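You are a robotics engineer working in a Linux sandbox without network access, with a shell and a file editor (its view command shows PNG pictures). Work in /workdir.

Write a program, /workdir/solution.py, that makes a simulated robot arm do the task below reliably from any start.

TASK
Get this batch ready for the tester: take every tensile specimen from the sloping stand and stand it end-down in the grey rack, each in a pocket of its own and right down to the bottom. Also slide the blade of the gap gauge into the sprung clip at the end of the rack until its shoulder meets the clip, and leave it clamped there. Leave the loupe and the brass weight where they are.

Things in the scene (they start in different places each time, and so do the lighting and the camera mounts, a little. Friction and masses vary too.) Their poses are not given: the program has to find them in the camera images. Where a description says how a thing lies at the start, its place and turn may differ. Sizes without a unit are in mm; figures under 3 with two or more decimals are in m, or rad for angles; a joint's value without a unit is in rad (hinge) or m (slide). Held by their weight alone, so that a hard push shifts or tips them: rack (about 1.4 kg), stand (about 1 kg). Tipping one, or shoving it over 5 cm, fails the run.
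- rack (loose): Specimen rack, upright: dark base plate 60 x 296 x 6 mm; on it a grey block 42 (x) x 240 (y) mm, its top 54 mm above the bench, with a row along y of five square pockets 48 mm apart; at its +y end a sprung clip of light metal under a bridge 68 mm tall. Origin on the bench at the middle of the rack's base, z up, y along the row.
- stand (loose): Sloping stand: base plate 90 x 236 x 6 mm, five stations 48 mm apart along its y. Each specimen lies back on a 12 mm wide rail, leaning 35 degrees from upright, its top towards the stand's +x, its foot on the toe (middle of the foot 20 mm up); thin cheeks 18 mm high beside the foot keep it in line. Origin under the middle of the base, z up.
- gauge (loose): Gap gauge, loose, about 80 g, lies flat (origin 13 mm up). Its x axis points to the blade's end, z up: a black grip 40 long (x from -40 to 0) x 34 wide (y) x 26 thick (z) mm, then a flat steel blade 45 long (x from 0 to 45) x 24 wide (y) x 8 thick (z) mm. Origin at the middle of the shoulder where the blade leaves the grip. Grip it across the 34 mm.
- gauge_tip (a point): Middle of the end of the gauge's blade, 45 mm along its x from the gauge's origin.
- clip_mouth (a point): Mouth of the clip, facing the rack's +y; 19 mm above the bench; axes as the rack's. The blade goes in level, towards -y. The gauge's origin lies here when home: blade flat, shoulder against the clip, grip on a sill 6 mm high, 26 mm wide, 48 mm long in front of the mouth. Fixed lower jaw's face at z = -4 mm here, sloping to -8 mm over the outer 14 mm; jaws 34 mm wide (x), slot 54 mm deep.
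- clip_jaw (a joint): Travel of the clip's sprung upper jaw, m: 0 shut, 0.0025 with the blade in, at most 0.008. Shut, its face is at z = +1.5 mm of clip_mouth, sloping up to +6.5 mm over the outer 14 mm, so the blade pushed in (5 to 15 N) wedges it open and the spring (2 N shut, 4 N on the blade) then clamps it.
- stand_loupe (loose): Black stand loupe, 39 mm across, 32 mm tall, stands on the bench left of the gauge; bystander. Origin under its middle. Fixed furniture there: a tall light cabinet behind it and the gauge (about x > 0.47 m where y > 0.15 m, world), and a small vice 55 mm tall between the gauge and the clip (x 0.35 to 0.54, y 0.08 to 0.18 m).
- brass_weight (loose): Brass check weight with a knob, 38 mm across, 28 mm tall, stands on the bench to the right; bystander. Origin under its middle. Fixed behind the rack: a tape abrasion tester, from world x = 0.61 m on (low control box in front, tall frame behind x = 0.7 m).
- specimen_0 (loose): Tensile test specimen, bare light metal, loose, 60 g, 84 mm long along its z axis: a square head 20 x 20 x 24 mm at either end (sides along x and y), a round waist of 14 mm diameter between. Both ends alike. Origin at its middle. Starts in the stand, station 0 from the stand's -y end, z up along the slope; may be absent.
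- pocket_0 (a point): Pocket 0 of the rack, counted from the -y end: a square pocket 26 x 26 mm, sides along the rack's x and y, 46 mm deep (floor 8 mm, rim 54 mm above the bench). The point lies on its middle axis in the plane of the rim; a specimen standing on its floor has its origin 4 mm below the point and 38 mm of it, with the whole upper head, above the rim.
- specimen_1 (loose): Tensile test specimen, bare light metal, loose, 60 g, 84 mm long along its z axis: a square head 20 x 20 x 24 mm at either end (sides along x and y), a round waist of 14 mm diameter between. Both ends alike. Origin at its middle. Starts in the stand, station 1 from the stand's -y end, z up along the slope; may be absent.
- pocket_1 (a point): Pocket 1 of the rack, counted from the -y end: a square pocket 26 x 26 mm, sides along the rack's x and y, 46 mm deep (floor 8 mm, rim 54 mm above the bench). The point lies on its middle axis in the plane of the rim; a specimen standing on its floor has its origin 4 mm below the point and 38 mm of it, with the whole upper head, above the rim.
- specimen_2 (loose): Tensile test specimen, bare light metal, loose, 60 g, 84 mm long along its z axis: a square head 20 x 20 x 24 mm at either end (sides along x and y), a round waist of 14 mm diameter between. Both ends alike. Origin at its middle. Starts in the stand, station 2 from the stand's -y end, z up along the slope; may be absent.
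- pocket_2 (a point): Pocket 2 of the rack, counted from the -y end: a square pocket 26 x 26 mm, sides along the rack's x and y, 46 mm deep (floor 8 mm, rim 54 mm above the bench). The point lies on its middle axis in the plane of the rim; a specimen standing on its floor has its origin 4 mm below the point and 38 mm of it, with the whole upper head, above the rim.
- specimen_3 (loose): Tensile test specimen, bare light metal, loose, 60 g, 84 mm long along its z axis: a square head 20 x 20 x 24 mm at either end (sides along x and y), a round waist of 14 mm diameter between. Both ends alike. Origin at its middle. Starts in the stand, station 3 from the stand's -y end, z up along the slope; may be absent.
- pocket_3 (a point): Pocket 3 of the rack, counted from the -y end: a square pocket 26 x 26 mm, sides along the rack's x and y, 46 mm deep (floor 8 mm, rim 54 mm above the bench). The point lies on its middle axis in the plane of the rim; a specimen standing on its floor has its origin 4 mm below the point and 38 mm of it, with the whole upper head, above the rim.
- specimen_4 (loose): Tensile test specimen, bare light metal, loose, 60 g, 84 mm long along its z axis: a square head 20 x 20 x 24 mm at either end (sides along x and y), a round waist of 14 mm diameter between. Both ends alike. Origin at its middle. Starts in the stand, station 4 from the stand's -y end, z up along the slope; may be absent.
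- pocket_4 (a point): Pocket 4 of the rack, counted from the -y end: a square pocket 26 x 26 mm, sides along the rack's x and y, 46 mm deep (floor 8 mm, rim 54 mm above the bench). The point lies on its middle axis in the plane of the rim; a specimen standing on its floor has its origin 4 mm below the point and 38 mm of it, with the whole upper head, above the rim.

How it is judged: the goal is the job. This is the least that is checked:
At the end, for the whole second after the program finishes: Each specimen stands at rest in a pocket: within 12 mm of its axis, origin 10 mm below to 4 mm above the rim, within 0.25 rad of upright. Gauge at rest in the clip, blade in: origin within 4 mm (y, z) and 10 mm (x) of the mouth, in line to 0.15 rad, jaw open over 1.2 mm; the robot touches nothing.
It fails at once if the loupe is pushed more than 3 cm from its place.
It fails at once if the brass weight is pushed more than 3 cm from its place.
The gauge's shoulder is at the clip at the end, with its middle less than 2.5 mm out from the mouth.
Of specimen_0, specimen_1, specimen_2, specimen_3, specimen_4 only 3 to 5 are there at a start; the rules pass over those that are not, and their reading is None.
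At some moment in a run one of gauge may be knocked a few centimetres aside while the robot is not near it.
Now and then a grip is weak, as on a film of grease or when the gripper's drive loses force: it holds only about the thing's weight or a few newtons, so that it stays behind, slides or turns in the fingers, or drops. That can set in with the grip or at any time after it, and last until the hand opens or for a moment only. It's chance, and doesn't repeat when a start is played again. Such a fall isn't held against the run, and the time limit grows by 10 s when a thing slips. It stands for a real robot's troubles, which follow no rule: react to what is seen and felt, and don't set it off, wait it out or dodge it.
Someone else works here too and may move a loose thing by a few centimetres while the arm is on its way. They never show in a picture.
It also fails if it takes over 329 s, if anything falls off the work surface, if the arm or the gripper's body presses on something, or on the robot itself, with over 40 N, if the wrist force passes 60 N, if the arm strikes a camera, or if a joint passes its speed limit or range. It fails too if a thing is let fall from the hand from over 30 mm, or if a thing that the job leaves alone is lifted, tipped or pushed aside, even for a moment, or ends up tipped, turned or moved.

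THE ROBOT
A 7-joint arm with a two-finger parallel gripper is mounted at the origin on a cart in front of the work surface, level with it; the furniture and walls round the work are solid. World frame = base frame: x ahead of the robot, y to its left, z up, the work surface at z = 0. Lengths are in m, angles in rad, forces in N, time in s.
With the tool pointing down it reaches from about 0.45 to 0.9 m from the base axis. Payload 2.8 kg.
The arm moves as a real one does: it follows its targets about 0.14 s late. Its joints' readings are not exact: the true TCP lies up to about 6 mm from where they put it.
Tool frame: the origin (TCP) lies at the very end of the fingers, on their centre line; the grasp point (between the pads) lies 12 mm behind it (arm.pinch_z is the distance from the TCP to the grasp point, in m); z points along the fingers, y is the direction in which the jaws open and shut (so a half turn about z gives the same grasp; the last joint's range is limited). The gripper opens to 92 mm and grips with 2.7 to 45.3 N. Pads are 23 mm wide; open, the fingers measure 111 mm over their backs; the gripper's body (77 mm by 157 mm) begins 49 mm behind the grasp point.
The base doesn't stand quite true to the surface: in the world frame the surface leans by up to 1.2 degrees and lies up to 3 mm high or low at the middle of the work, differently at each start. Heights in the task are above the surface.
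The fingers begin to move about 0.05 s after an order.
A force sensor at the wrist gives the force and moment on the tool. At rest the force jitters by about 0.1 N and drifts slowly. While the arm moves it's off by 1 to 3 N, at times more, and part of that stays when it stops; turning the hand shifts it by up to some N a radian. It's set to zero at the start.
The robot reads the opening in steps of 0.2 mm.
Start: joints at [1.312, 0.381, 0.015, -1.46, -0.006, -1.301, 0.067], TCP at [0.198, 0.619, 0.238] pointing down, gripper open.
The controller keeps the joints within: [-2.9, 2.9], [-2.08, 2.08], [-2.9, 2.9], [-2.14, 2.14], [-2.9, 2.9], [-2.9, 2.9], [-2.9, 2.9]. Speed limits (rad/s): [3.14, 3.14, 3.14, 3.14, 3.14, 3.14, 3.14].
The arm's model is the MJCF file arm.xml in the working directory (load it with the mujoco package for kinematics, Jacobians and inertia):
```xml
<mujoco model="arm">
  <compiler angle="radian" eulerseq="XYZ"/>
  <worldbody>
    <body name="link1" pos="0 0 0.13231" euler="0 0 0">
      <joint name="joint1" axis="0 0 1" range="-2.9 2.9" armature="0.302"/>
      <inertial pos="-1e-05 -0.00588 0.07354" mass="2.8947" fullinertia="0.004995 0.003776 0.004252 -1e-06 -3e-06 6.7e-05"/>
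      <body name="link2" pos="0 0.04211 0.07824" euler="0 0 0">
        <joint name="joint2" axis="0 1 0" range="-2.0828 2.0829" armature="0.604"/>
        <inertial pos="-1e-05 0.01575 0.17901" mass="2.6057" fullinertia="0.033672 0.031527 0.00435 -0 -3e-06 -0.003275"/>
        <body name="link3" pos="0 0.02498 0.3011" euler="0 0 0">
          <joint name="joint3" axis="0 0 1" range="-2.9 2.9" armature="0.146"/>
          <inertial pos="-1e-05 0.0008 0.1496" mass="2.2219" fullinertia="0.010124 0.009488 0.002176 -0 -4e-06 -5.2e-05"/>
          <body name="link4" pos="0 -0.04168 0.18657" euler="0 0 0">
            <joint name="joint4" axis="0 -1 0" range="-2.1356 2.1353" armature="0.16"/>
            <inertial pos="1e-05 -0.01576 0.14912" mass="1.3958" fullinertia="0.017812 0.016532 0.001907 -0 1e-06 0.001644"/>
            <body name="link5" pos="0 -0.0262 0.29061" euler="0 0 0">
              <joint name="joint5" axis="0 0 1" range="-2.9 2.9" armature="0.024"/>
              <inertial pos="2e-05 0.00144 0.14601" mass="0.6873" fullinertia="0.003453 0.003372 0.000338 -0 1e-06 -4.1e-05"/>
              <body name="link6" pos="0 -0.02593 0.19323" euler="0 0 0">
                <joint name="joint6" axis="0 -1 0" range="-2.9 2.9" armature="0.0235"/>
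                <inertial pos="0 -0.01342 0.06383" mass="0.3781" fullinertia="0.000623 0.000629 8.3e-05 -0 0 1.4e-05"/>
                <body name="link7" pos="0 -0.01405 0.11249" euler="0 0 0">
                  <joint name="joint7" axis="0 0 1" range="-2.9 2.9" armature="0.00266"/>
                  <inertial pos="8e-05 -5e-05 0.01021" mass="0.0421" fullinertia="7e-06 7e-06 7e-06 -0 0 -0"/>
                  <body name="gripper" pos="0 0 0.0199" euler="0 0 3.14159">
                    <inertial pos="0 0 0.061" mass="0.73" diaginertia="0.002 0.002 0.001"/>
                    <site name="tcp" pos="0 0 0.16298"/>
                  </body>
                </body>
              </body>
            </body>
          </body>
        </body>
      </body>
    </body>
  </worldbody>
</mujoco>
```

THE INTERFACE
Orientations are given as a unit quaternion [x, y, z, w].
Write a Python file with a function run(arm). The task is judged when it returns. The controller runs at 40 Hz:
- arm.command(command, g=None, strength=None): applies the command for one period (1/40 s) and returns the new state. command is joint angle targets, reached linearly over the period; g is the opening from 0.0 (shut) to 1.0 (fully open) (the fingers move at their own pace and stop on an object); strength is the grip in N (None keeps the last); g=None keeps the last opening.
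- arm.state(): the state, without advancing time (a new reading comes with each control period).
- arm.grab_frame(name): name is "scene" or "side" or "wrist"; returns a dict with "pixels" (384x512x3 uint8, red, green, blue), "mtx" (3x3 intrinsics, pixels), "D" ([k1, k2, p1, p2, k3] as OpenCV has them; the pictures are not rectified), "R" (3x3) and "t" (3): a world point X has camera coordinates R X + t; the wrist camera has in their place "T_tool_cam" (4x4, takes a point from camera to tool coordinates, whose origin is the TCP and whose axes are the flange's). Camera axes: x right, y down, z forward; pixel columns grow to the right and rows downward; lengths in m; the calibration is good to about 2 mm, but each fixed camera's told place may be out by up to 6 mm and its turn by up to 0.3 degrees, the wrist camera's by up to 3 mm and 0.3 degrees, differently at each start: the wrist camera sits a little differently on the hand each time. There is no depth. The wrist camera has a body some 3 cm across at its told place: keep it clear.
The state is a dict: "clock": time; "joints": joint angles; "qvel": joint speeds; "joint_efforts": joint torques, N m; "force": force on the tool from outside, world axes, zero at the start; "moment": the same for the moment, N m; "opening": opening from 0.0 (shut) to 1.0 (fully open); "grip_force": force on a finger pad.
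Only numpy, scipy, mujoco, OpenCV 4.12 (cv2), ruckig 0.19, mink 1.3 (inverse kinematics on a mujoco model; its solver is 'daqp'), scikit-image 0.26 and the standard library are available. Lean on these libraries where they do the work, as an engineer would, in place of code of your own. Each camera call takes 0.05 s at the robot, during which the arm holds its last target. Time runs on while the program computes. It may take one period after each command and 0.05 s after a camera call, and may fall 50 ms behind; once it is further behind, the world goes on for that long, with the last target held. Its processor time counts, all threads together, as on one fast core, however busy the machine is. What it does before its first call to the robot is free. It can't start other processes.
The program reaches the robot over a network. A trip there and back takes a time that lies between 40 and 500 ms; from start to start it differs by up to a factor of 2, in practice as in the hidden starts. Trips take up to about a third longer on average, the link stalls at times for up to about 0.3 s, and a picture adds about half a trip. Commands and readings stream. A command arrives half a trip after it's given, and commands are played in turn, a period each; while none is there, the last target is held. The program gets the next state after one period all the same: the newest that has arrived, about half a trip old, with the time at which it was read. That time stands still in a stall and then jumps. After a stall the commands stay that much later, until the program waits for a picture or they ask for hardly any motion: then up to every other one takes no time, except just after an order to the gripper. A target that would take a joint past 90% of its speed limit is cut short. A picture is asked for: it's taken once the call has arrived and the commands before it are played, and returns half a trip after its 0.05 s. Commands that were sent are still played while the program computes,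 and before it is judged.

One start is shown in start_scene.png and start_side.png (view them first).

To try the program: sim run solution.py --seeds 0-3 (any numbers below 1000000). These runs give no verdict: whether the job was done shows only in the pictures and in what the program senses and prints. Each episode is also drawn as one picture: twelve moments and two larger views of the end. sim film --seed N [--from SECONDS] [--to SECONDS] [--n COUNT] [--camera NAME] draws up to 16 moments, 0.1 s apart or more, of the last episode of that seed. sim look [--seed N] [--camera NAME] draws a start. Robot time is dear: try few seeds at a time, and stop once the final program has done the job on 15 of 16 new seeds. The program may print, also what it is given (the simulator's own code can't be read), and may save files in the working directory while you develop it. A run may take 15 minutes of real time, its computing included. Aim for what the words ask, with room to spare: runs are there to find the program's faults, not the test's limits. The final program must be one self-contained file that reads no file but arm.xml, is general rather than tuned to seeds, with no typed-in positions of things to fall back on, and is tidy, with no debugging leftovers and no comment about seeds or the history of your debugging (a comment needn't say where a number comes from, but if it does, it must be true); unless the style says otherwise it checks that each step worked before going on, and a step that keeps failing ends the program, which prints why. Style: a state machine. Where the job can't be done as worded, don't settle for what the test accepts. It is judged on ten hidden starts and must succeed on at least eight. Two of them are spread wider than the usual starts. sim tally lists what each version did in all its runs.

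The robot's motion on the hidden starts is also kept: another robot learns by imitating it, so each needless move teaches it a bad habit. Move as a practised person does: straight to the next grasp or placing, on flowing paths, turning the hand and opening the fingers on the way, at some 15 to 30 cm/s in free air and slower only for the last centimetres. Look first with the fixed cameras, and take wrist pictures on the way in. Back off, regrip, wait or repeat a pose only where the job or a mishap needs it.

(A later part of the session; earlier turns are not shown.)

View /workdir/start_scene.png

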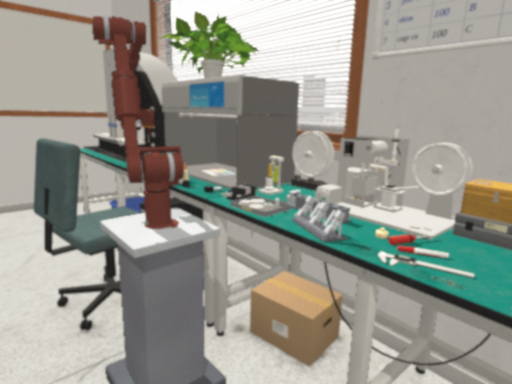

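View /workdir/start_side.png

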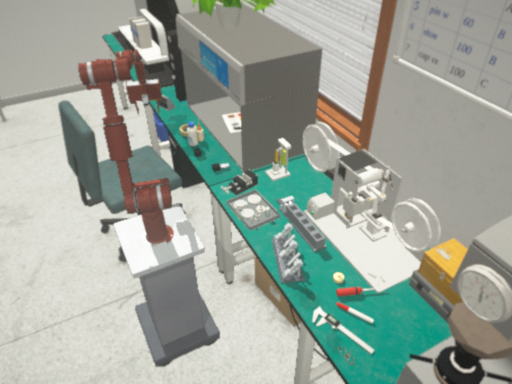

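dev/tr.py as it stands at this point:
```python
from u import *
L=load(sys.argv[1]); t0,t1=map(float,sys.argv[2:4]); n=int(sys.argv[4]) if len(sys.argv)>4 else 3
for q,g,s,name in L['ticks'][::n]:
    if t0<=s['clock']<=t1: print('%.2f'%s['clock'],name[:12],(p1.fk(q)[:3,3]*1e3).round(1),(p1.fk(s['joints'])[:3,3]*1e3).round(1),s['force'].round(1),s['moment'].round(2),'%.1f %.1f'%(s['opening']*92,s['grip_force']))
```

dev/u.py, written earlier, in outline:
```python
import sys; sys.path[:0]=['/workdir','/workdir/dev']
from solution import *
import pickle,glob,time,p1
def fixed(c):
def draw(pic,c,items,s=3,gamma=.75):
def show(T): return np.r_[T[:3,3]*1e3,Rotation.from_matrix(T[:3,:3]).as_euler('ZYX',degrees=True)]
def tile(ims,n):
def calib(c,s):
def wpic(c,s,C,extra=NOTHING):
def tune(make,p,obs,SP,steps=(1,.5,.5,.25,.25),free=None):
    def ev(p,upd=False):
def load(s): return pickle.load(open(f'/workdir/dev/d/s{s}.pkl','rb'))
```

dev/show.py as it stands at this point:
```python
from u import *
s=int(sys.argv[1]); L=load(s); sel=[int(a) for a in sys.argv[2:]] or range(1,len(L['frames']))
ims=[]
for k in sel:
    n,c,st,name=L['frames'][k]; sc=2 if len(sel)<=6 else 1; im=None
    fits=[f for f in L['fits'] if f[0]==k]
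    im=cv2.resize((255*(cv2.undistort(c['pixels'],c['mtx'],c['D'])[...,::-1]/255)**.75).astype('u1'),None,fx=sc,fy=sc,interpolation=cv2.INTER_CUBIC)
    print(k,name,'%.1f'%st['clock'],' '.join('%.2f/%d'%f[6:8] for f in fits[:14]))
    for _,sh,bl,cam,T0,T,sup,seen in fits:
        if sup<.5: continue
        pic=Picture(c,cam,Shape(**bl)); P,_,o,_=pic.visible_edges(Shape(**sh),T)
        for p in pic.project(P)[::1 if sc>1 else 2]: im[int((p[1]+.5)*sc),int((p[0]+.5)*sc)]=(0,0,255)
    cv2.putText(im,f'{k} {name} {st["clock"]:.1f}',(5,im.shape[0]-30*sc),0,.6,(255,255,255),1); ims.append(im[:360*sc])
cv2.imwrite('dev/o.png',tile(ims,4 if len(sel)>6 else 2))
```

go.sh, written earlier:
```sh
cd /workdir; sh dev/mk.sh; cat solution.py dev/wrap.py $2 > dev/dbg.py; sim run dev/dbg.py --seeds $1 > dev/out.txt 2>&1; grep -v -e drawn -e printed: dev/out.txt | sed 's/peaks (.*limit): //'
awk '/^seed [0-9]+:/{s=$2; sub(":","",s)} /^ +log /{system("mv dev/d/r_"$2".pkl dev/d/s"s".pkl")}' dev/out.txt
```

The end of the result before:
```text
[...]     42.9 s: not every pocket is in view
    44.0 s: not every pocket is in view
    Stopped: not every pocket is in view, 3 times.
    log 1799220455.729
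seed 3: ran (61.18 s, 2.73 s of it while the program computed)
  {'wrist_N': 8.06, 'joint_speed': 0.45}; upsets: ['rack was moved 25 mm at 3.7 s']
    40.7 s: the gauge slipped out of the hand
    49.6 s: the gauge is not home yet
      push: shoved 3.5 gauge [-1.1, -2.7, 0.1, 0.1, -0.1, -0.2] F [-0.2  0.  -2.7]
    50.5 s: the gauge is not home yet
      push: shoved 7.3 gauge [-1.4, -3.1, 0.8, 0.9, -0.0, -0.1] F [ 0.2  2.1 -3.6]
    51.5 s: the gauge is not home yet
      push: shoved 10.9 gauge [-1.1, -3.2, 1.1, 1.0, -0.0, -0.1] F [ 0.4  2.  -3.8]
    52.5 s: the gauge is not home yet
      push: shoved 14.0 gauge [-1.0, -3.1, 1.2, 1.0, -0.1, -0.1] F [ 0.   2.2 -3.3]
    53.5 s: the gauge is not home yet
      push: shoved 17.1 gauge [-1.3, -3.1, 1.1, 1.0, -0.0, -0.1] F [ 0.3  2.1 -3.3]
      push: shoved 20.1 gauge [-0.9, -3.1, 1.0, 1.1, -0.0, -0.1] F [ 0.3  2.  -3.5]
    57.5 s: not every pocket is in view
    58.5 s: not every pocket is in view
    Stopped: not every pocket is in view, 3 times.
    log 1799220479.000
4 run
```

```bash
cd /workdir; python dev/tr.py 0 29.3 30.9 4; echo; python dev/tr.py 1 6.9 8.5 4; echo; python dev/tr.py 3 39 40.8 4; python - <<'E'
import sys; sys.path.insert(0,'/workdir/dev')
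from u import *
for s in range(4):
    L=load(s); print(s,[(k,f[3]) for k,f in enumerate(L['frames'])][-8:], show(L['notes'][-1][4]))
    k=len(L['frames'])-1; print([(round(float(f[6]),2),int(f[7])) for f in L['fits'] if f[0]==k])
    for n,t,k,v,m in L['notes']:
        if n in('aim_gauge','check_push','grasp_gauge'): print('  ',n,'%.1f'%t,show(v['rack']@HOME),show(v['held']))
E
python dev/show.py 3 9 10 11 12 13 18
```

View /workdir/dev/o.png

```text
29.35 grasp_specim [ 444.3 -428.1   71.1] [ 444.9 -427.9   71.6] [ 4.6 -6.5 -3.8] [-0.27 -0.54  0.06] 32.1 0.0
29.43 grasp_specim [ 444.3 -428.1   71.1] [ 444.7 -428.    71.3] [ 4.6 -6.3 -4.1] [-0.23 -0.56  0.04] 20.0 17.9
29.55 lift_specime [ 444.4 -428.1   71.1] [ 444.7 -428.    71.2] [ 4.7 -6.4 -4. ] [-0.24 -0.52  0.04] 20.0 17.9
29.65 lift_specime [ 444.6 -428.1   71.6] [ 444.7 -428.    71.2] [ 4.9 -6.4 -4. ] [-0.25 -0.55  0.05] 20.0 4.3
29.75 lift_specime [ 445.9 -428.2   74.6] [ 444.6 -428.    71.1] [ 4.8 -6.5 -4. ] [-0.27 -0.54  0.07] 20.0 1.4
29.85 lift_specime [ 449.3 -428.3   83.4] [ 444.6 -428.    71.1] [ 4.8 -6.5 -4.2] [-0.28 -0.54  0.07] 20.0 1.4
29.95 lift_specime [ 455.3 -428.6  100.1] [ 444.6 -428.    71.1] [ 4.7 -6.7 -4.2] [-0.29 -0.55  0.07] 20.0 1.4
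30.05 lift_specime [ 463.2 -428.8  122.7] [ 444.6 -428.    71.1] [ 4.7 -6.5 -4.1] [-0.28 -0.54  0.08] 20.0 1.4
30.14 lift_specime [ 472.5 -426.4  144.6] [ 444.  -427.6   72. ] [ 3.9 -6.7 -4.3] [-0.28 -0.56  0.06] 20.0 1.4
30.15 lift_specime [ 483.7 -417.1  158.4] [ 444.  -427.6   72.3] [ 3.8 -6.7 -4.6] [-0.28 -0.54  0.07] 20.0 1.4
30.34 lift_specime [ 496.9 -400.7  163.6] [ 450.8 -429.4   92.4] [ 4.6 -6.5 -5.9] [-0.26 -0.56  0.06] 20.0 1.3
30.45 lift_specime [ 510.8 -381.1  164.6] [ 458.7 -430.2  114.2] [ 4.2 -7.1 -5.1] [-0.28 -0.54  0.08] 2.4 0.0
30.55 lift_specime [ 522.7 -364.1  165.2] [ 467.7 -428.7  135.5] [ 4.6 -8.  -3.8] [-0.29 -0.53  0.08] 0.4 0.0
30.65 lift_specime [ 529.8 -354.   165.5] [ 477.9 -422.5  152. ] [ 3.7 -7.9 -4.3] [-0.32 -0.48  0.08] 0.4 0.0
30.75 lift_specime [ 532.  -350.8  165.6] [ 491.7 -409.2  161.6] [ 3.3 -6.  -3.1] [-0.29 -0.47  0.06] 0.4 0.0
30.85 seek_specime [ 532.2 -350.6  165.6] [ 505.6 -391.   165.3] [ 5.4 -5.5 -2.4] [-0.29 -0.41  0.01] 0.4 0.0

6.91 grasp_specim [ 442.5 -274.1   72.1] [ 444.9 -274.8   76.1] [-4.3 -0.6  0.7] [-0.07 -0.27  0.01] 33.0 0.0
7.02 grasp_specim [ 442.5 -274.1   72.1] [ 443.3 -274.5   73.7] [-3.4 -0.   1.1] [-0.02 -0.3  -0.02] 33.0 0.0
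7.10 grasp_specim [ 442.5 -274.1   72.1] [ 442.8 -274.4   72.9] [-3.5  0.1  1.1] [-0.03 -0.3  -0.02] 33.0 0.0
7.22 grasp_specim [ 442.5 -274.1   72.1] [ 442.6 -274.4   72.6] [-3.7  1.2  0.2] [-0.08 -0.34  0.02] 20.0 18.0
7.32 lift_specime [ 442.5 -274.1   72.1] [ 442.6 -274.4   72.6] [-3.4 -0.1  1.2] [-0.03 -0.3  -0.01] 20.0 17.9
7.42 lift_specime [ 442.7 -274.1   72.7] [ 442.6 -274.4   72.6] [-3.5 -0.5  0.8] [-0.05 -0.33  0.  ] 20.0 13.5
7.52 lift_specime [ 444.1 -274.1   75.7] [ 442.6 -274.4   72.6] [-3.3  0.1  1.2] [ 0.02 -0.33 -0.04] 20.0 2.8
7.61 lift_specime [ 447.7 -274.1   84.4] [ 442.6 -274.4   72.6] [-3.4  0.1  0.9] [-0.01 -0.34 -0.02] 20.0 2.7
7.72 lift_specime [ 454.  -274.   100.9] [ 442.  -274.    73.3] [-3.6  0.   0.8] [-0.02 -0.32 -0.  ] 20.0 2.7
7.82 lift_specime [ 462.4 -273.8  123.4] [ 443.8 -273.9   78.4] [-4.8  0.6  1.6] [ 0.01 -0.32 -0.04] 20.0 2.7
7.92 lift_specime [ 472.2 -271.   145.1] [ 449.5 -274.1   91.4] [-4.8 -0.6  1.2] [-0.02 -0.32 -0.02] 20.0 2.7
8.01 lift_specime [ 483.9 -261.6  158.6] [ 456.6 -274.2  109.1] [-4.7  0.9  1.9] [-0.02 -0.3  -0.02] 4.2 0.0
8.12 lift_specime [ 496.1 -247.   163.2] [ 466.7 -272.7  132.2] [-2.9  0.3  1.4] [-0.05 -0.28  0.  ] 0.4 0.0
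8.22 lift_specime [ 504.8 -235.4  163.7] [ 477.3 -266.4  149.6] [-3.4  0.7  0.1] [-0.04 -0.25  0.  ] 0.4 0.0
8.31 lift_specime [ 508.1 -230.8  163.7] [ 489.6 -256.2  159.6] [-5.1  1.1  2.4] [-0.03 -0.24 -0.  ] 0.4 0.0
8.42 lift_specime [ 508.6 -230.2  163.7] [ 501.4 -241.9  164.5] [-3.9  0.   2.8] [-0.   -0.21 -0.02] 0.4 0.0

39.09 grasp_gauge [394.6 333.1   8.4] [394.5 333.   19.1] [ 0.4 -2.   0.7] [-0.05 -0.01 -0.01] 44.9 0.0
39.19 grasp_gauge [394.6 333.1   7.9] [394.5 333.   13.7] [ 0.1 -2.1  0.3] [-0.04 -0.02 -0.02] 44.9 0.0
39.29 grasp_gauge [394.6 333.1   7.9] [394.6 333.   10.2] [ 0.5 -1.9 -0.4] [-0.04 -0.01 -0.01] 44.9 0.0
39.40 grasp_gauge [394.6 333.1   7.9] [394.6 333.1   8.5] [ 0.2 -2.   0.1] [-0.05 -0.01 -0.02] 44.9 0.0
39.49 grasp_gauge [394.6 333.1   7.9] [394.6 333.1   8.1] [ 0.2 -1.9 -0. ] [-0.04 -0.   -0.02] 39.4 0.0
39.59 grasp_gauge [394.6 333.1   7.9] [394.7 333.2   8.1] [ 0.2 -2.   0.6] [-0.01 -0.01 -0.01] 34.0 34.9
39.68 lift_gauge [394.6 333.1   8. ] [394.7 333.2   8.1] [-0.5 -1.4  0.9] [ 0.04  0.05 -0.02] 34.0 35.0
39.79 lift_gauge [394.6 333.1  10.4] [394.7 333.2   8.1] [ 0.  -1.8  0.7] [ 0.02 -0.02 -0.01] 34.0 8.1
39.88 lift_gauge [394.6 333.1  19. ] [394.7 333.2   8.1] [ 0.1 -1.8  0.8] [ 0.03 -0.02 -0.01] 34.0 8.0
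39.99 lift_gauge [394.6 333.1  36.1] [394.6 333.1   8.1] [ 0.6 -1.5  0.8] [ 0.05 -0.08 -0.01] 34.0 8.0
40.08 lift_gauge [394.6 333.   59.8] [393.3 331.8   9.5] [ 0.5 -1.9 -1.7] [-0.04 -0.04 -0.01] 34.0 8.0
40.18 lift_gauge [394.7 331.7  85.1] [392.1 330.6  18.3] [-0.4 -2.7 -1.7] [-0.06 -0.   -0.02] 34.0 8.0
40.30 lift_gauge [395.2 323.9 105. ] [392.9 331.4  40. ] [ 0.9 -1.3 -1. ] [-0.02  0.   -0.01] 13.7 0.0
40.38 lift_gauge [396.5 307.6 115.6] [393.2 331.7  59.7] [-0.8 -1.5 -0.6] [-0.04 -0.02 -0.01] 2.4 0.0
40.48 lift_gauge [397.8 291.  119.1] [393.  330.6  83.7] [ 0.9 -1.1 -0.5] [-0.03 -0.02 -0.03] 0.4 0.0
40.60 lift_gauge [398.4 282.6 120. ] [393.5 321.3 105.3] [-3.  -3.4  0.1] [-0.05  0.02 -0.01] 0.4 0.0
40.68 lift_gauge [398.5 281.1 120.1] [395.7 309.7 114.5] [-0.9 -2.6  1.3] [-0.04  0.01 -0.01] 0.4 0.0
40.79 approach_gau [398.5 281.4 120. ] [398.2 292.4 119. ] [-0.6 -1.3  1.6] [-0.09 -0.01 -0.02] 0.4 0.0
0 [(11, 'approach_stand'), (12, 'aim_specimen'), (13, 'approach_gauge'), (14, 'aim_gauge'), (15, 'check_push'), (16, 'inspect'), (17, 'inspect'), (18, 'inspect')] [  68.72  -21.19 -143.29   90.04    0.02  -15.05]
[(0.78, 1653), (0.33, 1644), (0.66, 66), (0.78, 191), (0.81, 174), (0.76, 161), (0.79, 142)]
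   grasp_gauge 50.3 [568.37 -98.71  22.59 -94.63   0.21   0.11] [ 18.73   0.    -2.09  -0.    -8.59 180.  ]
   aim_gauge 54.5 [571.53 -98.04  23.16 -94.48   0.33   0.32] [ 18.16  -0.16  -3.32   0.12 -10.14 179.95]
   check_push 57.5 [570.11 -99.42  23.42 -94.56   0.41   0.35] [ 18.1   -0.26  -3.33   0.06 -10.14 179.98]
1 [(9, 'approach_stand'), (10, 'aim_specimen'), (11, 'approach_gauge'), (12, 'aim_gauge'), (13, 'check_push'), (14, 'inspect'), (15, 'inspect'), (16, 'inspect')] [  68.26  -18.11 -143.56   90.03    0.01  -15.04]
[(0.84, 1694), (0.34, 1702), (0.67, 78), (0.84, 189), (0.82, 173), (0.82, 160)]
   grasp_gauge 42.8 [543.82 -30.81  18.95 -86.12  -0.49  -0.91] [  20.    0.   -5.    0.    0. -180.]
   aim_gauge 46.8 [546.58 -29.9   19.22 -86.09  -0.39  -0.78] [ 19.55   0.06  -5.63  -0.04   0.07 179.88]
   check_push 49.9 [545.94 -31.3   19.52 -85.86  -0.33  -0.74] [ 19.38   0.06  -5.59  -0.18   0.08 179.81]
2 [(5, 'approach_stand'), (6, 'aim_specimen'), (7, 'approach_gauge'), (8, 'aim_gauge'), (9, 'check_push'), (10, 'inspect'), (11, 'inspect'), (12, 'inspect')] [  69.58  -20.47 -144.73   90.04   -0.06  -15.07]
[(0.78, 1732), (0.35, 1728), (0.19, 64), (0.81, 189), (0.75, 173)]
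   grasp_gauge 31.2 [ 568.91 -166.77   17.8   -94.08   -0.16    0.23] [ 18.73  -0.    -2.09  -0.    -8.59 180.  ]
   aim_gauge 36.0 [ 570.65 -166.01   19.09  -94.06   -0.02    0.3 ] [  18.78   -0.16   -3.39   -0.07   -7.57 -179.98]
   check_push 39.0 [ 569.84 -167.27   19.5   -93.98    0.09    0.32] [  18.8    -0.26   -3.38   -0.13   -7.57 -179.96]
3 [(13, 'check_push'), (14, 'check_push'), (15, 'check_push'), (16, 'check_push'), (17, 'check_push'), (18, 'inspect'), (19, 'inspect'), (20, 'inspect')] [  67.18  -20.35 -143.44   90.09    0.    -15.05]
[(0.78, 1691), (0.35, 1693), (0.65, 70), (0.82, 192), (0.79, 176), (0.76, 162)]
   grasp_gauge 37.8 [538.08 -51.06  19.14 -89.59  -0.29   1.18] [  20.   -0.   -5.    0.    0. -180.]
   aim_gauge 40.7 [538.08 -51.06  19.14 -89.59  -0.29   1.18] [  20.   -0.   -5.    0.    0. -180.]
   grasp_gauge 41.9 [538.08 -51.06  19.14 -89.59  -0.29   1.18] [  20.    0.   -5.    0.    0. -180.]
   aim_gauge 46.0 [540.4  -51.33  20.59 -89.67  -0.14   1.42] [ 18.28  -0.07  -4.54   0.03   1.08 179.96]
   check_push 49.0 [541.56 -54.57  20.93 -89.67  -0.09   1.47] [ 17.87  -0.07  -4.54  -0.05   1.07 180.  ]
   check_push 50.0 [543.56 -57.79  20.97 -90.49  -0.07   1.49] [ 17.57  -0.05  -4.53  -0.04   1.07 179.96]
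   check_push 50.9 [543.57 -61.45  20.88 -90.51  -0.06   1.52] [ 17.75  -0.05  -4.54  -0.08   1.07 179.96]
   check_push 51.9 [543.58 -64.54  20.91 -90.44  -0.06   1.53] [ 17.84  -0.08  -4.54  -0.15   1.07 179.99]
   check_push 52.9 [543.58 -67.65  20.8  -90.43  -0.08   1.55] [  17.75   -0.11   -4.53   -0.2     1.06 -180.  ]
   check_push 53.9 [543.42 -70.63  20.86 -90.44  -0.06   1.56] [  17.85   -0.13   -4.54   -0.25    1.06 -179.97]
9 approach_gauge 37.8 0.97/389 0.97/389
10 approach_gauge 41.9 0.96/435 0.96/435
11 aim_gauge 46.4 0.73/649 0.77/651 0.60/627 0.78/650 0.59/636 0.96/832 0.96/832
12 check_push 49.6 0.51/1338 0.51/1341 0.93/154 0.78/169 0.95/110
13 check_push 50.5 0.59/1323 0.59/1322 0.90/158 0.93/114 0.72/179
18 inspect 57.5 0.84/1683 0.33/1777 0.67/85 0.80/188 0.76/172 0.75/159
```

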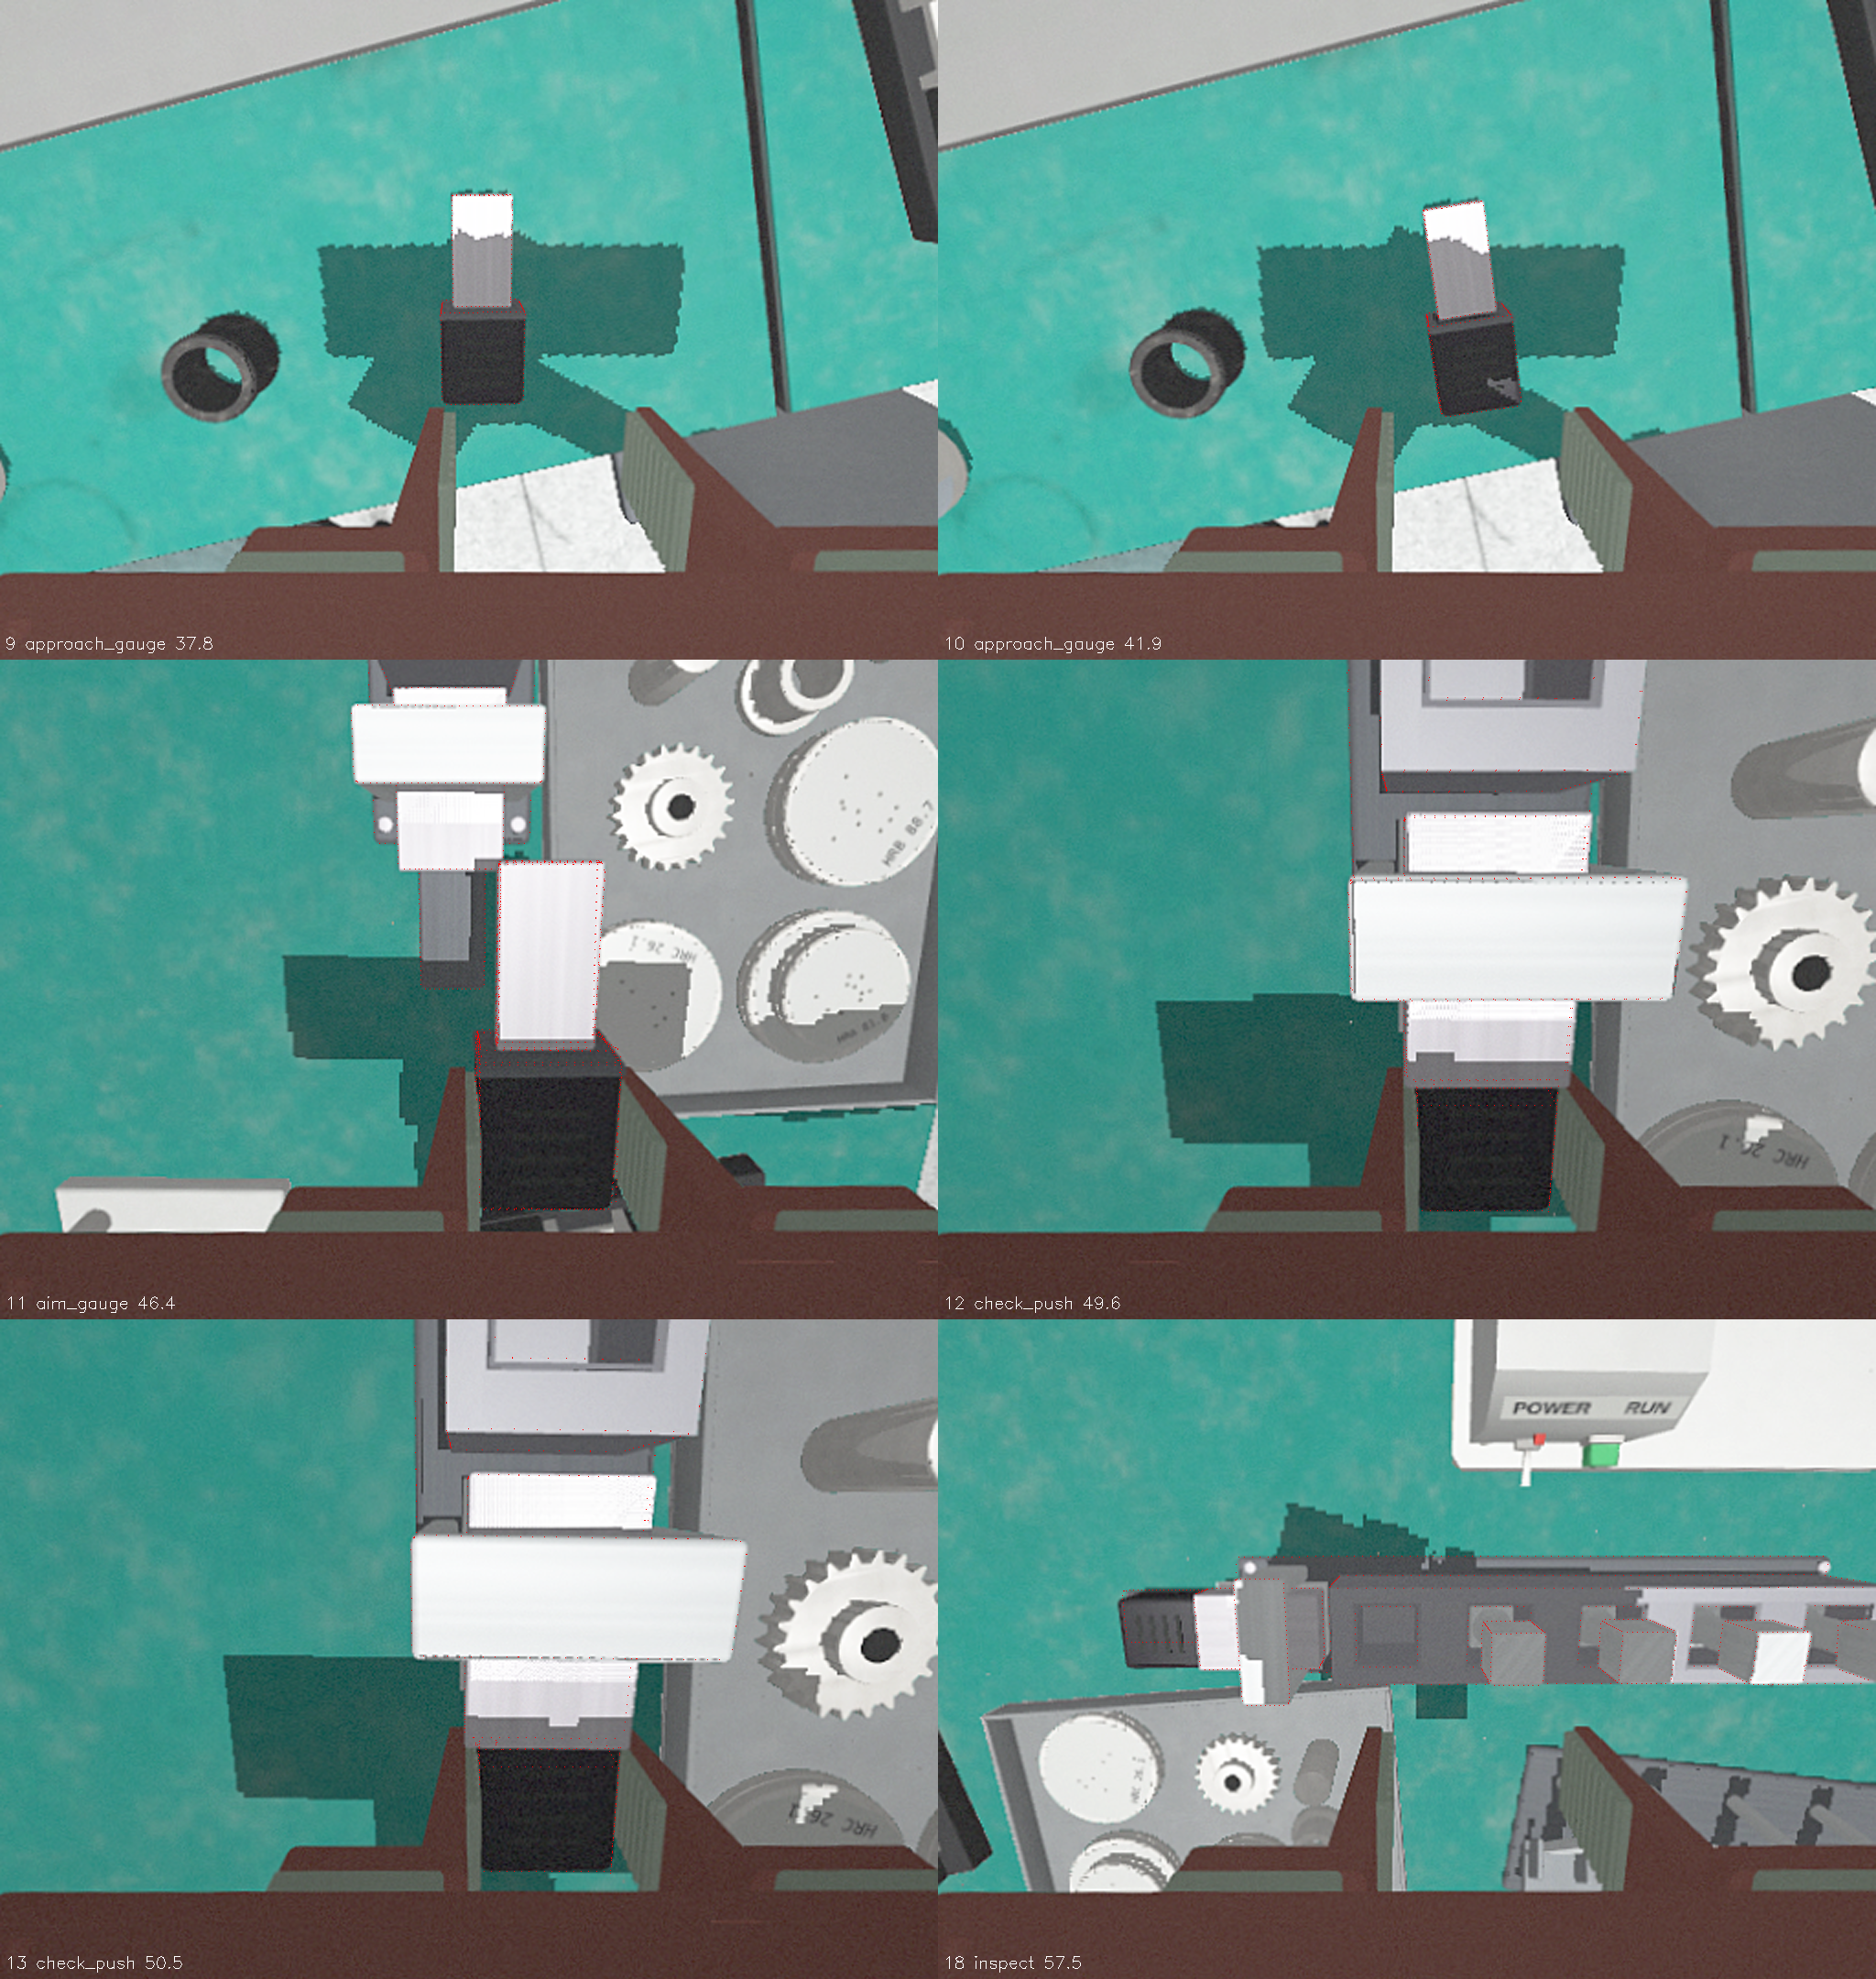

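```bash
cd /workdir && wc -l dev/[a-h]_*.py && cat dev/a_geom.py dev/b_models.py dev/c_vision.py
```

```bash
cd /workdir && cat dev/d_robot.py; cat dev/wrap.py dev/go.sh dev/u.py dev/show.py
```

```bash
cd /workdir && head -c 29000 dev/e_job.py
```

```bash
cd /workdir && tail -c +29001 dev/e_job.py
```

```text
  170 dev/a_geom.py
   59 dev/b_models.py
  194 dev/c_vision.py
  199 dev/d_robot.py
  679 dev/e_job.py
 1301 total
import itertools
from collections import Counter
from dataclasses import dataclass

import cv2
import mink
import mujoco
import numpy as np
from scipy.signal import windows
from scipy.spatial import ConvexHull
from scipy.spatial.transform import Rotation

cv2.setNumThreads(1)

MM = 1e-3
UP = np.array([0.0, 0.0, 1.0])


# ---------------------------------------------------------------- poses (4x4 matrices)

def pose(xyz=(0, 0, 0), yaw=0.0, pitch=0.0, roll=0.0):
    T = np.eye(4)
    T[:3, :3] = Rotation.from_euler("ZYX", [yaw, pitch, roll]).as_matrix()
    T[:3, 3] = xyz
    return T


def mm(x=0.0, y=0.0, z=0.0, **angles):
    """A pose whose position is given in millimetres."""
    return pose(np.array([x, y, z]) * MM, **angles)


def inv(T):
    return np.linalg.inv(T)


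def apply(T, points):
    return np.asarray(points) @ T[:3, :3].T + T[:3, 3]


def shifted(T, offset):
    """T moved by an offset along the world's axes."""
    return pose(offset) @ T


def at_height(T, z):
    return shifted(T, (z - T[2, 3]) * UP)


def heading(T):
    return np.arctan2(T[1, 0], T[0, 0])


def turn_between(A, B):
    return Rotation.from_matrix(A[:3, :3].T @ B[:3, :3]).magnitude()


def slant(T):
    """Angle between a frame's z axis and the vertical, whichever way up it is."""
    return np.arccos(min(1.0, abs(T[2, 2])))


def turned(T, angles):
    return [T @ pose(yaw=angle) for angle in angles]


def distance(A, B):
    return np.linalg.norm(A[:3, 3] - B[:3, 3])


def unit(v):
    return v / (np.linalg.norm(v, axis=-1, keepdims=True) + 1e-12)


def grid(x=(0, 0), y=(0, 0), z=(0, 0), step=3 * MM):
    axes = [np.linspace(lo, hi, int(round((hi - lo) / step)) + 1) for lo, hi in (x, y, z)]
    return np.stack(np.meshgrid(*axes, indexing="ij"), -1).reshape(-1, 3)


# ---------------------------------------------------------------- shapes (unions of convex solids)

DARK, GREY, LIGHT = range(3)
EDGE = np.dtype([("point", float, 3), ("span", float, 3), ("normals", float, (2, 3)),
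                 ("radius", float), ("creases", bool)])
MAX_FACES = 14


@dataclass
class Shape:
    corners: list        # the corners of each solid
    tones: list          # how bright each solid looks
    planes: np.ndarray   # solids x MAX_FACES x 4, outward
    edges: np.ndarray    # EDGE samples

    def __add__(self, other):
        return Shape(self.corners + other.corners, self.tones + other.tones,
                     np.concatenate([self.planes, other.planes]), np.concatenate([self.edges, other.edges]))

    def at(self, T):
        edges = self.edges.copy()
        edges["point"] = apply(T, edges["point"])
        edges["span"] = edges["span"] @ T[:3, :3].T
        edges["normals"] = edges["normals"] @ T[:3, :3].T
        return Shape([apply(T, c) for c in self.corners], self.tones, self.planes @ inv(T), edges)

    def plain(self):
        """The same solids with no edges to look for."""
        return Shape(self.corners, self.tones, self.planes, self.edges[:0])

    def clearance(self, points):
        """Lower bound of each point's distance from the shape; negative inside."""
        return (self.planes[..., :3] @ points.T + self.planes[..., 3:]).max(1).min(0)

    def hides(self, points, margin):
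        """Which points the shape, grown by the margin, hides from an eye at the origin."""
        rate = self.planes[..., :3] @ points.T
        rate[np.abs(rate) < 1e-9] = 1e-9
        crossing = (margin - self.planes[..., 3:]) / rate
        enter = np.where(rate < 0, crossing, 0).max(1).clip(0)
        leave = np.where(rate > 0, crossing, 1).min(1).clip(None, 1)
        return (enter < leave).any(0)


NOTHING = Shape([], [], np.zeros((0, MAX_FACES, 4)), np.zeros(0, EDGE))


def edge_samples(a, b, normals, radius=0.0, creases=True, spacing=3 * MM):
    count = max(1, int(np.linalg.norm(b - a) / spacing))
    samples = np.zeros(count, EDGE)
    samples["point"] = a + (b - a) * ((np.arange(count) + 1) / (count + 1))[:, None]
    samples["span"], samples["normals"] = (b - a) / count, normals
    samples["radius"], samples["creases"] = radius, creases
    return samples


def solid(corners_mm, tone=GREY, radius=0.0, creases=True, spacing=3.0):
    """Convex solid. Its edges are rounded to the radius; without creases only its outline shows."""
    corners = np.array(corners_mm, float) * MM
    hull = ConvexHull(corners)
    edges = []
    for i, neighbours in enumerate(hull.neighbors):
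        for k, j in enumerate(neighbours):
            normals = hull.equations[[i, j], :3]
            if i < j and normals[0] @ normals[1] < 0.99:
                a, b = corners[np.delete(hull.simplices[i], k)]
                edges.append(edge_samples(a, b, normals, radius * MM, creases, spacing * MM))
    planes = np.unique(hull.equations.round(7) + 0.0, axis=0)
    return Shape([corners], [tone], np.resize(planes, (1, MAX_FACES, 4)), np.concatenate(edges))


def box(x, y, z, tone=GREY, radius=0.5, **kwargs):
    return solid(list(itertools.product(x, y, z)), tone, radius, **kwargs)


def rod(diameter, z, tone=LIGHT):
    ring = np.exp(2j * np.pi * np.arange(12) / 12) * diameter / 2 * 1.015
    return solid([(p.real, p.imag, h) for p in ring for h in z], tone, creases=False, spacing=5)


def square_hole(half_mm):
    """The rim of a square opening in a face that looks along z."""
    corners = np.array([(1, 1, 0), (-1, 1, 0), (-1, -1, 0), (1, -1, 0)]) * half_mm * MM
    rim = [edge_samples(a, b, [UP, UP]) for a, b in zip(corners, np.roll(corners, 1, 0))]
    return Shape([], [], NOTHING.planes, np.concatenate(rim))


def union(shapes):
    return sum(shapes, NOTHING)


# ---------------------------------------------------------------- the things (sizes in mm)

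LEAN = np.radians(35)
POCKETS = [mm(0, -120 + 48 * i, 50) for i in range(5)]      # a specimen standing in each pocket
STATIONS = [mm(-20.5, -96 + 48 * i, 20, pitch=LEAN) @ mm(z=42) for i in range(5)]
HOME = mm(0, 157, 19, yaw=-np.pi / 2)                       # the gauge, right in the clip

SPECIMEN = (box((-10, 10), (-10, 10), (18, 42), LIGHT, 1.1, spacing=2)
            + box((-10, 10), (-10, 10), (-42, -18), LIGHT, 1.1, spacing=2) + rod(14, (-18, 18)))

GAUGE = (box((-40, 0), (-17, 17), (-13, 13), DARK, 1.5, spacing=2)
         + box((0, 45), (-12, 12), (-4, 4), LIGHT, 0.6, spacing=2))

RACK = union([
    box((-30, 30), (-148, 148), (0, 6), radius=2, creases=False, spacing=4),
    box((-21, 21), (-144, 96), (6, 54), radius=0, spacing=4),
    box((-13, 13), (150, 206), (0, 6), creases=False, spacing=2),                   # sill
    box((-18, 18), (103, 155), (6, 15), LIGHT).plain(),                             # lower jaw
    box((-17, 17), (103, 156.5), (23, 44), LIGHT, creases=False, spacing=2),        # upper jaw
    box((-26, 26), (113, 132), (62, 68), LIGHT, 1, creases=False, spacing=2),       # bridge
    box((-26, -20), (113, 132), (6, 62), LIGHT).plain(),
    box((20, 26), (113, 132), (6, 62), LIGHT).plain(),
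    *[square_hole(13.2).at(p @ mm(z=4)) for p in POCKETS]])

STAND = union([
    box((-45, 45), (-118, 118), (0, 6), radius=1.5, spacing=4),
    box((-14, 14), (-116, 116), (-48, -42)).at(STATIONS[2]).plain(),    # toe
    *[box((10, 15.5), (-6, 6), (-42, 38), LIGHT, spacing=5).at(s) for s in STATIONS],
    *[rod(8, (6, 62)).at(mm(27, s[1, 3] / MM)) for s in STATIONS]])

FINGER = (solid([(x, y, z) for x in (-10.5, 10.5) for y, z in ((2.9, 0), (6.7, 0), (2.9, -51), (10.1, -51))],
                creases=False, spacing=1)
          + box((-10.1, 10.1), (-0.3, 2.9), (-40.5, -1.8), spacing=1))
HOUSING = box((-38.5, 38.5), (-80, 80), (-163, -104.5)).plain()       # what the wrist camera sees of the hand
CARRIAGE = box((-13, 13), (3, 50), (-103, -54)).plain()

# Points that outline the hand's body, the wrist camera and the wrist, and one finger, for clearance checks.
HAND_POINTS = np.concatenate([grid((-38.5, 38.5), (-78.5, 78.5), (-60.5, -60.5), 11),
                              grid((-38.5, 38.5), (-78.5, 78.5), (-163, -75), 19),
                              grid((50, 86), (-38, -2), (-165, -125), 18),
                              grid((-45, 45), (-45, 45), (-340, -180), 30)]) * MM
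FINGER_POINTS = np.array([(x, y, z) for x in (-11.5, 0, 11.5) for z in np.linspace(0, -56, 9)
                          for y in (0, 7 - 0.07 * z)]) * MM

# Fixed furniture to keep clear of, in the world frame.
FURNITURE = union([box((505, 900), (190, 900), (0, 600), spacing=500),      # light cabinet
                   box((350, 540), (80, 180), (0, 55), spacing=500),        # vice
                   box((615, 720), (-300, -160), (0, 70), spacing=500),     # tester's control box
                   box((720, 900), (-560, 80), (0, 330), spacing=500)]).plain()     # tester's frame
PASSAGE = (0.41, 0.13, 0.135)       # the way round the cabinet's corner and over the vice
CLUTTER_HEIGHT = 32 * MM            # the loupe, the weight and the small things on the bench


def both_sides(shape, gap):
    """A part of one finger and its twin in the tool frame, the pads this far apart."""
    one = shape.at(pose((0, gap / 2, 0)))
    return one + one.at(pose(yaw=np.pi))


# ---------------------------------------------------------------- finding shapes in pictures

DIRECTIONS = 8
BENCH, TONES = DIRECTIONS, DIRECTIONS + 1      # layers of Picture.evidence after the edge directions
NO_EVIDENCE = 0.3


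@dataclass
class Fit:
    pose: np.ndarray
    support: float = 0.0     # share of the shape's visible edges that the picture shows
    length: float = 0.0      # of the visible edges, in pixels
    lighter: float = 0.0     # share of the outline along which the shape is lighter than what is behind it

    def good(self, support=0.5, length=80):
        return self.support >= support and self.length >= length

    @property
    def merit(self):
        """Edge length explained, less what clutter would match by chance."""
        return (self.support - 0.3) * self.length


class Picture:
    """An undistorted frame, with the camera's pose and whatever is known to block its view."""

    def __init__(self, frame, camera, blockers=NOTHING, shrink=1):
        self.K = np.asarray(frame["mtx"], float)
        self.camera, self.blockers, self.shrink = camera, blockers, shrink
        rgb = cv2.undistort(frame["pixels"], self.K, np.asarray(frame["D"])).astype(np.float32)
        self.height, self.width = rgb.shape[:2]
        self.channels = np.dstack([rgb.mean(2), rgb[..., 1] - rgb[..., 0]])     # brightness, greenness
        self.gradients = np.dstack([cv2.Scharr(self.channels, cv2.CV_32F, *order, scale=1 / 32)
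                                    for order in ((1, 0), (0, 1))])
        self._evidence = None

    def project(self, points):
        """Pixels of points in camera coordinates."""
        return points[..., :2] / points[..., 2:].clip(1e-3) * self.K[0, 0] + self.K[:2, 2]

    def inside(self, pixels, border=4):
        return ((pixels > border) & (pixels < np.array([self.width, self.height]) - 1 - border)).all(-1)

    @property
    def evidence(self):
        """Layers between 0 and 1: edges by direction, bare bench, and dark, any and light things."""
        if self._evidence is None:
            small = cv2.resize(self.channels, None, fx=1 / self.shrink, fy=1 / self.shrink,
                               interpolation=cv2.INTER_AREA)
            light = small[..., 0]
            scale = 8 * (cv2.blur(light, (3, 3)) + 25)[..., None]
            dx, dy = (cv2.Sobel(small, cv2.CV_32F, *order) / scale for order in ((1, 0), (0, 1)))
            xx, xy, yy = ((a * b)[..., 0] + (a * b)[..., 1] for a, b in ((dx, dx), (dx, dy), (dy, dy)))
            slopes = []
            for angle in np.arange(DIRECTIONS) * np.pi / DIRECTIONS:
                c, s = np.float32([np.cos(angle), np.sin(angle)])
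                slopes.append(np.sqrt(np.abs(c * c * xx + 2 * c * s * xy + s * s * yy)))
            layers = []
            for k, slope in enumerate(slopes):
                edge = (slope - 1.5 * slopes[k - DIRECTIONS // 2] - 0.01).clip(0)
                layers.append(cv2.GaussianBlur(edge / (edge + 0.05), (0, 0), 0.8))
            green = ((small[..., 1] / (light + 10) - 0.15) / 0.3).clip(0, 1)
            level = np.median(light[green > 0.9]) if (green > 0.9).any() else light.mean()
            bright = ((light / level - 0.7) / 0.7).clip(0, 1)
            layers += [green, (1 - green) * (1 - bright), 1 - green, (1 - green) * (0.3 + 0.7 * bright)]
            self._evidence = np.pad(np.stack(layers), ((0, 0), (1, 1), (1, 1)), constant_values=NO_EVIDENCE)
        return self._evidence

    def visible_edges(self, shape, T):
        """The shape's visible edge samples in camera coordinates, their image normals,
        which of them are part of a solid's outline, and their lengths in pixels."""
        local = shape.at(inv(self.camera) @ T)
        edges = local.edges
        facing = np.einsum("nkj,nj->nk", edges["normals"], edges["point"]) < 0
        outline = facing[:, 0] != facing[:, 1]
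        keep = (outline | facing.all(1) & edges["creases"]) & self.inside(self.project(edges["point"]))
        edges, outline = edges[keep], outline[keep]
        blockers = self.blockers.at(inv(self.camera))
        keep = ~(local.hides(edges["point"], -0.3 * MM) | blockers.hides(edges["point"], 0.5 * MM))
        edges, outline = edges[keep], outline[keep]
        outward = edges["normals"].sum(1)
        across = unit(np.cross(edges["point"], edges["span"]))
        across *= np.where((across * outward).sum(1) < 0, -1, 1)[:, None]
        bulge = np.where(outline[:, None], across, unit(outward))
        points = edges["point"] + edges["radius"][:, None] * (bulge - outward)
        lengths = np.linalg.norm(self.project(points + edges["span"]) - self.project(points), axis=1)
        return points, unit(across[:, :2]), outline, lengths

    def probes(self, shape, T, count):
        """Points in camera coordinates, each with the evidence layer it should light up and a weight."""
        points, normals, outline, lengths = self.visible_edges(shape, T)
        direction = np.round(np.arctan2(normals[:, 1], normals[:, 0]) / np.pi * DIRECTIONS).astype(int)
        pixels, step = self.project(points), 1.5 * self.shrink
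        tone = np.full((self.height, self.width), 255, np.uint8)
        solids = [apply(inv(self.camera) @ T, c) for c in shape.corners]
        for i in np.argsort([c[:, 2].max() for c in [apply(self.camera, s) for s in solids]]):
            hull = cv2.convexHull(np.round(self.project(solids[i]) * 8).astype(np.int32))
            cv2.fillConvexPoly(tone, hull, shape.tones[i], shift=3)
        found = [(points, direction % DIRECTIONS, lengths * np.where(outline, 1.0, 0.6))]
        for side in (step, -step):
            u, v = np.round(pixels + side * normals).astype(int).T
            beside = points + side * np.c_[normals, np.zeros(len(normals))] * points[:, 2:] / self.K[0, 0]
            layer = np.where(tone[v, u] == 255, BENCH, TONES + tone[v, u].astype(int))
            found.append((beside, layer, lengths * np.where(layer == BENCH, 0.4, 0.3)))
        stride = max(1, 3 * len(points) // count)
        points, layers, weights = (np.concatenate([part[k][::stride] for part in found]) for k in range(3))
        return points, layers, weights * stride

    def scores(self, shape, T, offsets, count=240):
        """How well the picture agrees with the shape at T moved by each of the world offsets."""
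        points, layer, weight = self.probes(shape, T, count)
        if len(points) < 24:
            return np.full(len(offsets), -np.inf)
        K = np.diag([1 / self.shrink, 1 / self.shrink, 1]) @ self.K
        K[:2, 2] += 1 + 0.5 / self.shrink
        a, b = np.float32(K @ points.T), np.float32(K @ (offsets @ self.camera[:3, :3]).T)
        depth = a[2] + b[2][:, None]
        _, rows, columns = self.evidence.shape
        u = ((a[0] + b[0][:, None]) / depth).clip(0, columns - 1).astype(np.int32)
        v = ((a[1] + b[1][:, None]) / depth).clip(0, rows - 1).astype(np.int32)
        index = (layer.astype(np.int32) * rows + v) * columns + u
        return (self.evidence.take(index) - NO_EVIDENCE) @ np.float32(weight / np.sqrt(weight.sum()))

    def search(self, shape, poses, offsets, keep=1, count=240):
        """The best few (score, pose) over the poses and offsets, at most one for each pose."""
        best = []
        for T in poses:
            scores = self.scores(shape, T, offsets, count)
            best.append((scores.max(), shifted(T, offsets[scores.argmax()])))
        return sorted(best, key=lambda item: -item[0])[:keep]

    def match(self, points, normals, reach):
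        """For each sample: how far along its normal the nearest clear edge of its direction lies, that edge's
        contrast, and whether the picture gets darker across it."""
        steps = np.arange(-reach - 0.5, reach + 0.6, 0.5)
        where = np.float32(self.project(points)[:, None] + steps[:, None] * normals[:, None])
        light, gradients = (cv2.remap(image, where, None, cv2.INTER_LINEAR, borderMode=cv2.BORDER_REPLICATE)
                            for image in (self.channels, self.gradients))
        nx, ny = normals[:, 0, None, None], normals[:, 1, None, None]
        across = gradients[..., :2] * nx + gradients[..., 2:] * ny
        slope = np.linalg.norm(across, axis=2)
        straight = np.linalg.norm(gradients[..., 2:] * nx - gradients[..., :2] * ny, axis=2) < 0.6 * slope
        before, middle, after = slope[:, :-2], slope[:, 1:-1], slope[:, 2:]
        contrast = (slope * straight / (light[..., 0] + 25))[:, 1:-1] * ((middle >= before) & (middle > after))
        merit = contrast / (contrast + 0.1) * np.exp(-0.5 * (steps[1:-1] / reach) ** 2)
        pick = np.arange(len(points)), merit.argmax(1)
        curve = np.minimum(before[pick] - 2 * middle[pick] + after[pick], -1e-6)
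        offset = steps[1:-1][pick[1]] + (0.25 * (before[pick] - after[pick]) / curve).clip(-0.3, 0.3)
        return offset, contrast[pick], across[:, 1:-1, 0][pick] < 0

    def refine(self, shape, T, spread, prior=None, reaches=(5, 4, 3, 2, 2)):
        """Fit the shape's edges to the picture, starting from T. The spread says how far the pose may be
        from the prior along (m) and about (rad) the shape's own axes."""
        prior = T if prior is None else prior
        for reach in reaches:
            points, normals, outline, lengths = self.visible_edges(shape, T)
            if outline.sum() < 8:
                return Fit(T)
            offset, contrast, darker = self.match(points, normals, reach)
            to_camera = inv(self.camera) @ T
            gradient = np.c_[normals, -(normals * points[:, :2]).sum(1) / points[:, 2]]
            gradient = gradient * self.K[0, 0] / points[:, 2:] @ to_camera[:3, :3]
            J = np.c_[gradient, np.cross(apply(inv(to_camera), points), gradient)]
            error = inv(T) @ prior
            error = np.r_[error[:3, 3], Rotation.from_matrix(error[:3, :3]).as_rotvec()]
            lengths = lengths * np.where(outline, 1.0, 0.4)
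            trust = (contrast / (contrast + 0.07)) ** 2 * lengths / 3
            step = np.zeros(6)
            for _ in range(4):
                weight = trust / (1 + ((offset - J @ step) / (0.3 * reach)) ** 2)
                step = np.linalg.solve(J.T * weight @ J + np.diag(spread ** -2.0),
                                       J.T * weight @ offset + error / spread ** 2)
            change = pose(step[:3])
            change[:3, :3] = Rotation.from_rotvec(step[3:]).as_matrix()
            T = T @ change
        shown = (np.abs(offset - J @ step) < 1.0) & (contrast > 0.03)
        return Fit(T, np.average(shown, weights=lengths), lengths.sum(),
                   np.average(shown & darker, weights=lengths * outline))

    def find(self, shape, poses, offsets, spread, keep=1):
        """Search, refine the best few guesses, and return the one that explains most."""
        fits = [self.refine(shape, T, spread) for _, T in self.search(shape, poses, offsets, keep)]
        return max(fits, key=lambda fit: fit.merit)

    def disregard(self, shape):
        """Keep searches from mistaking the light parts of a known shape for something else."""
        known = np.zeros(self.evidence.shape[1:], np.uint8)
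        for corners, tone in zip(shape.corners, shape.tones):
            if tone == LIGHT:
                pixels = (self.project(apply(inv(self.camera), corners)) + 0.5) / self.shrink + 0.5
                cv2.fillConvexPoly(known, cv2.convexHull(np.round(pixels).astype(np.int32)), 1)
        self.evidence[:, cv2.dilate(known, None) > 0] = NO_EVIDENCE
```

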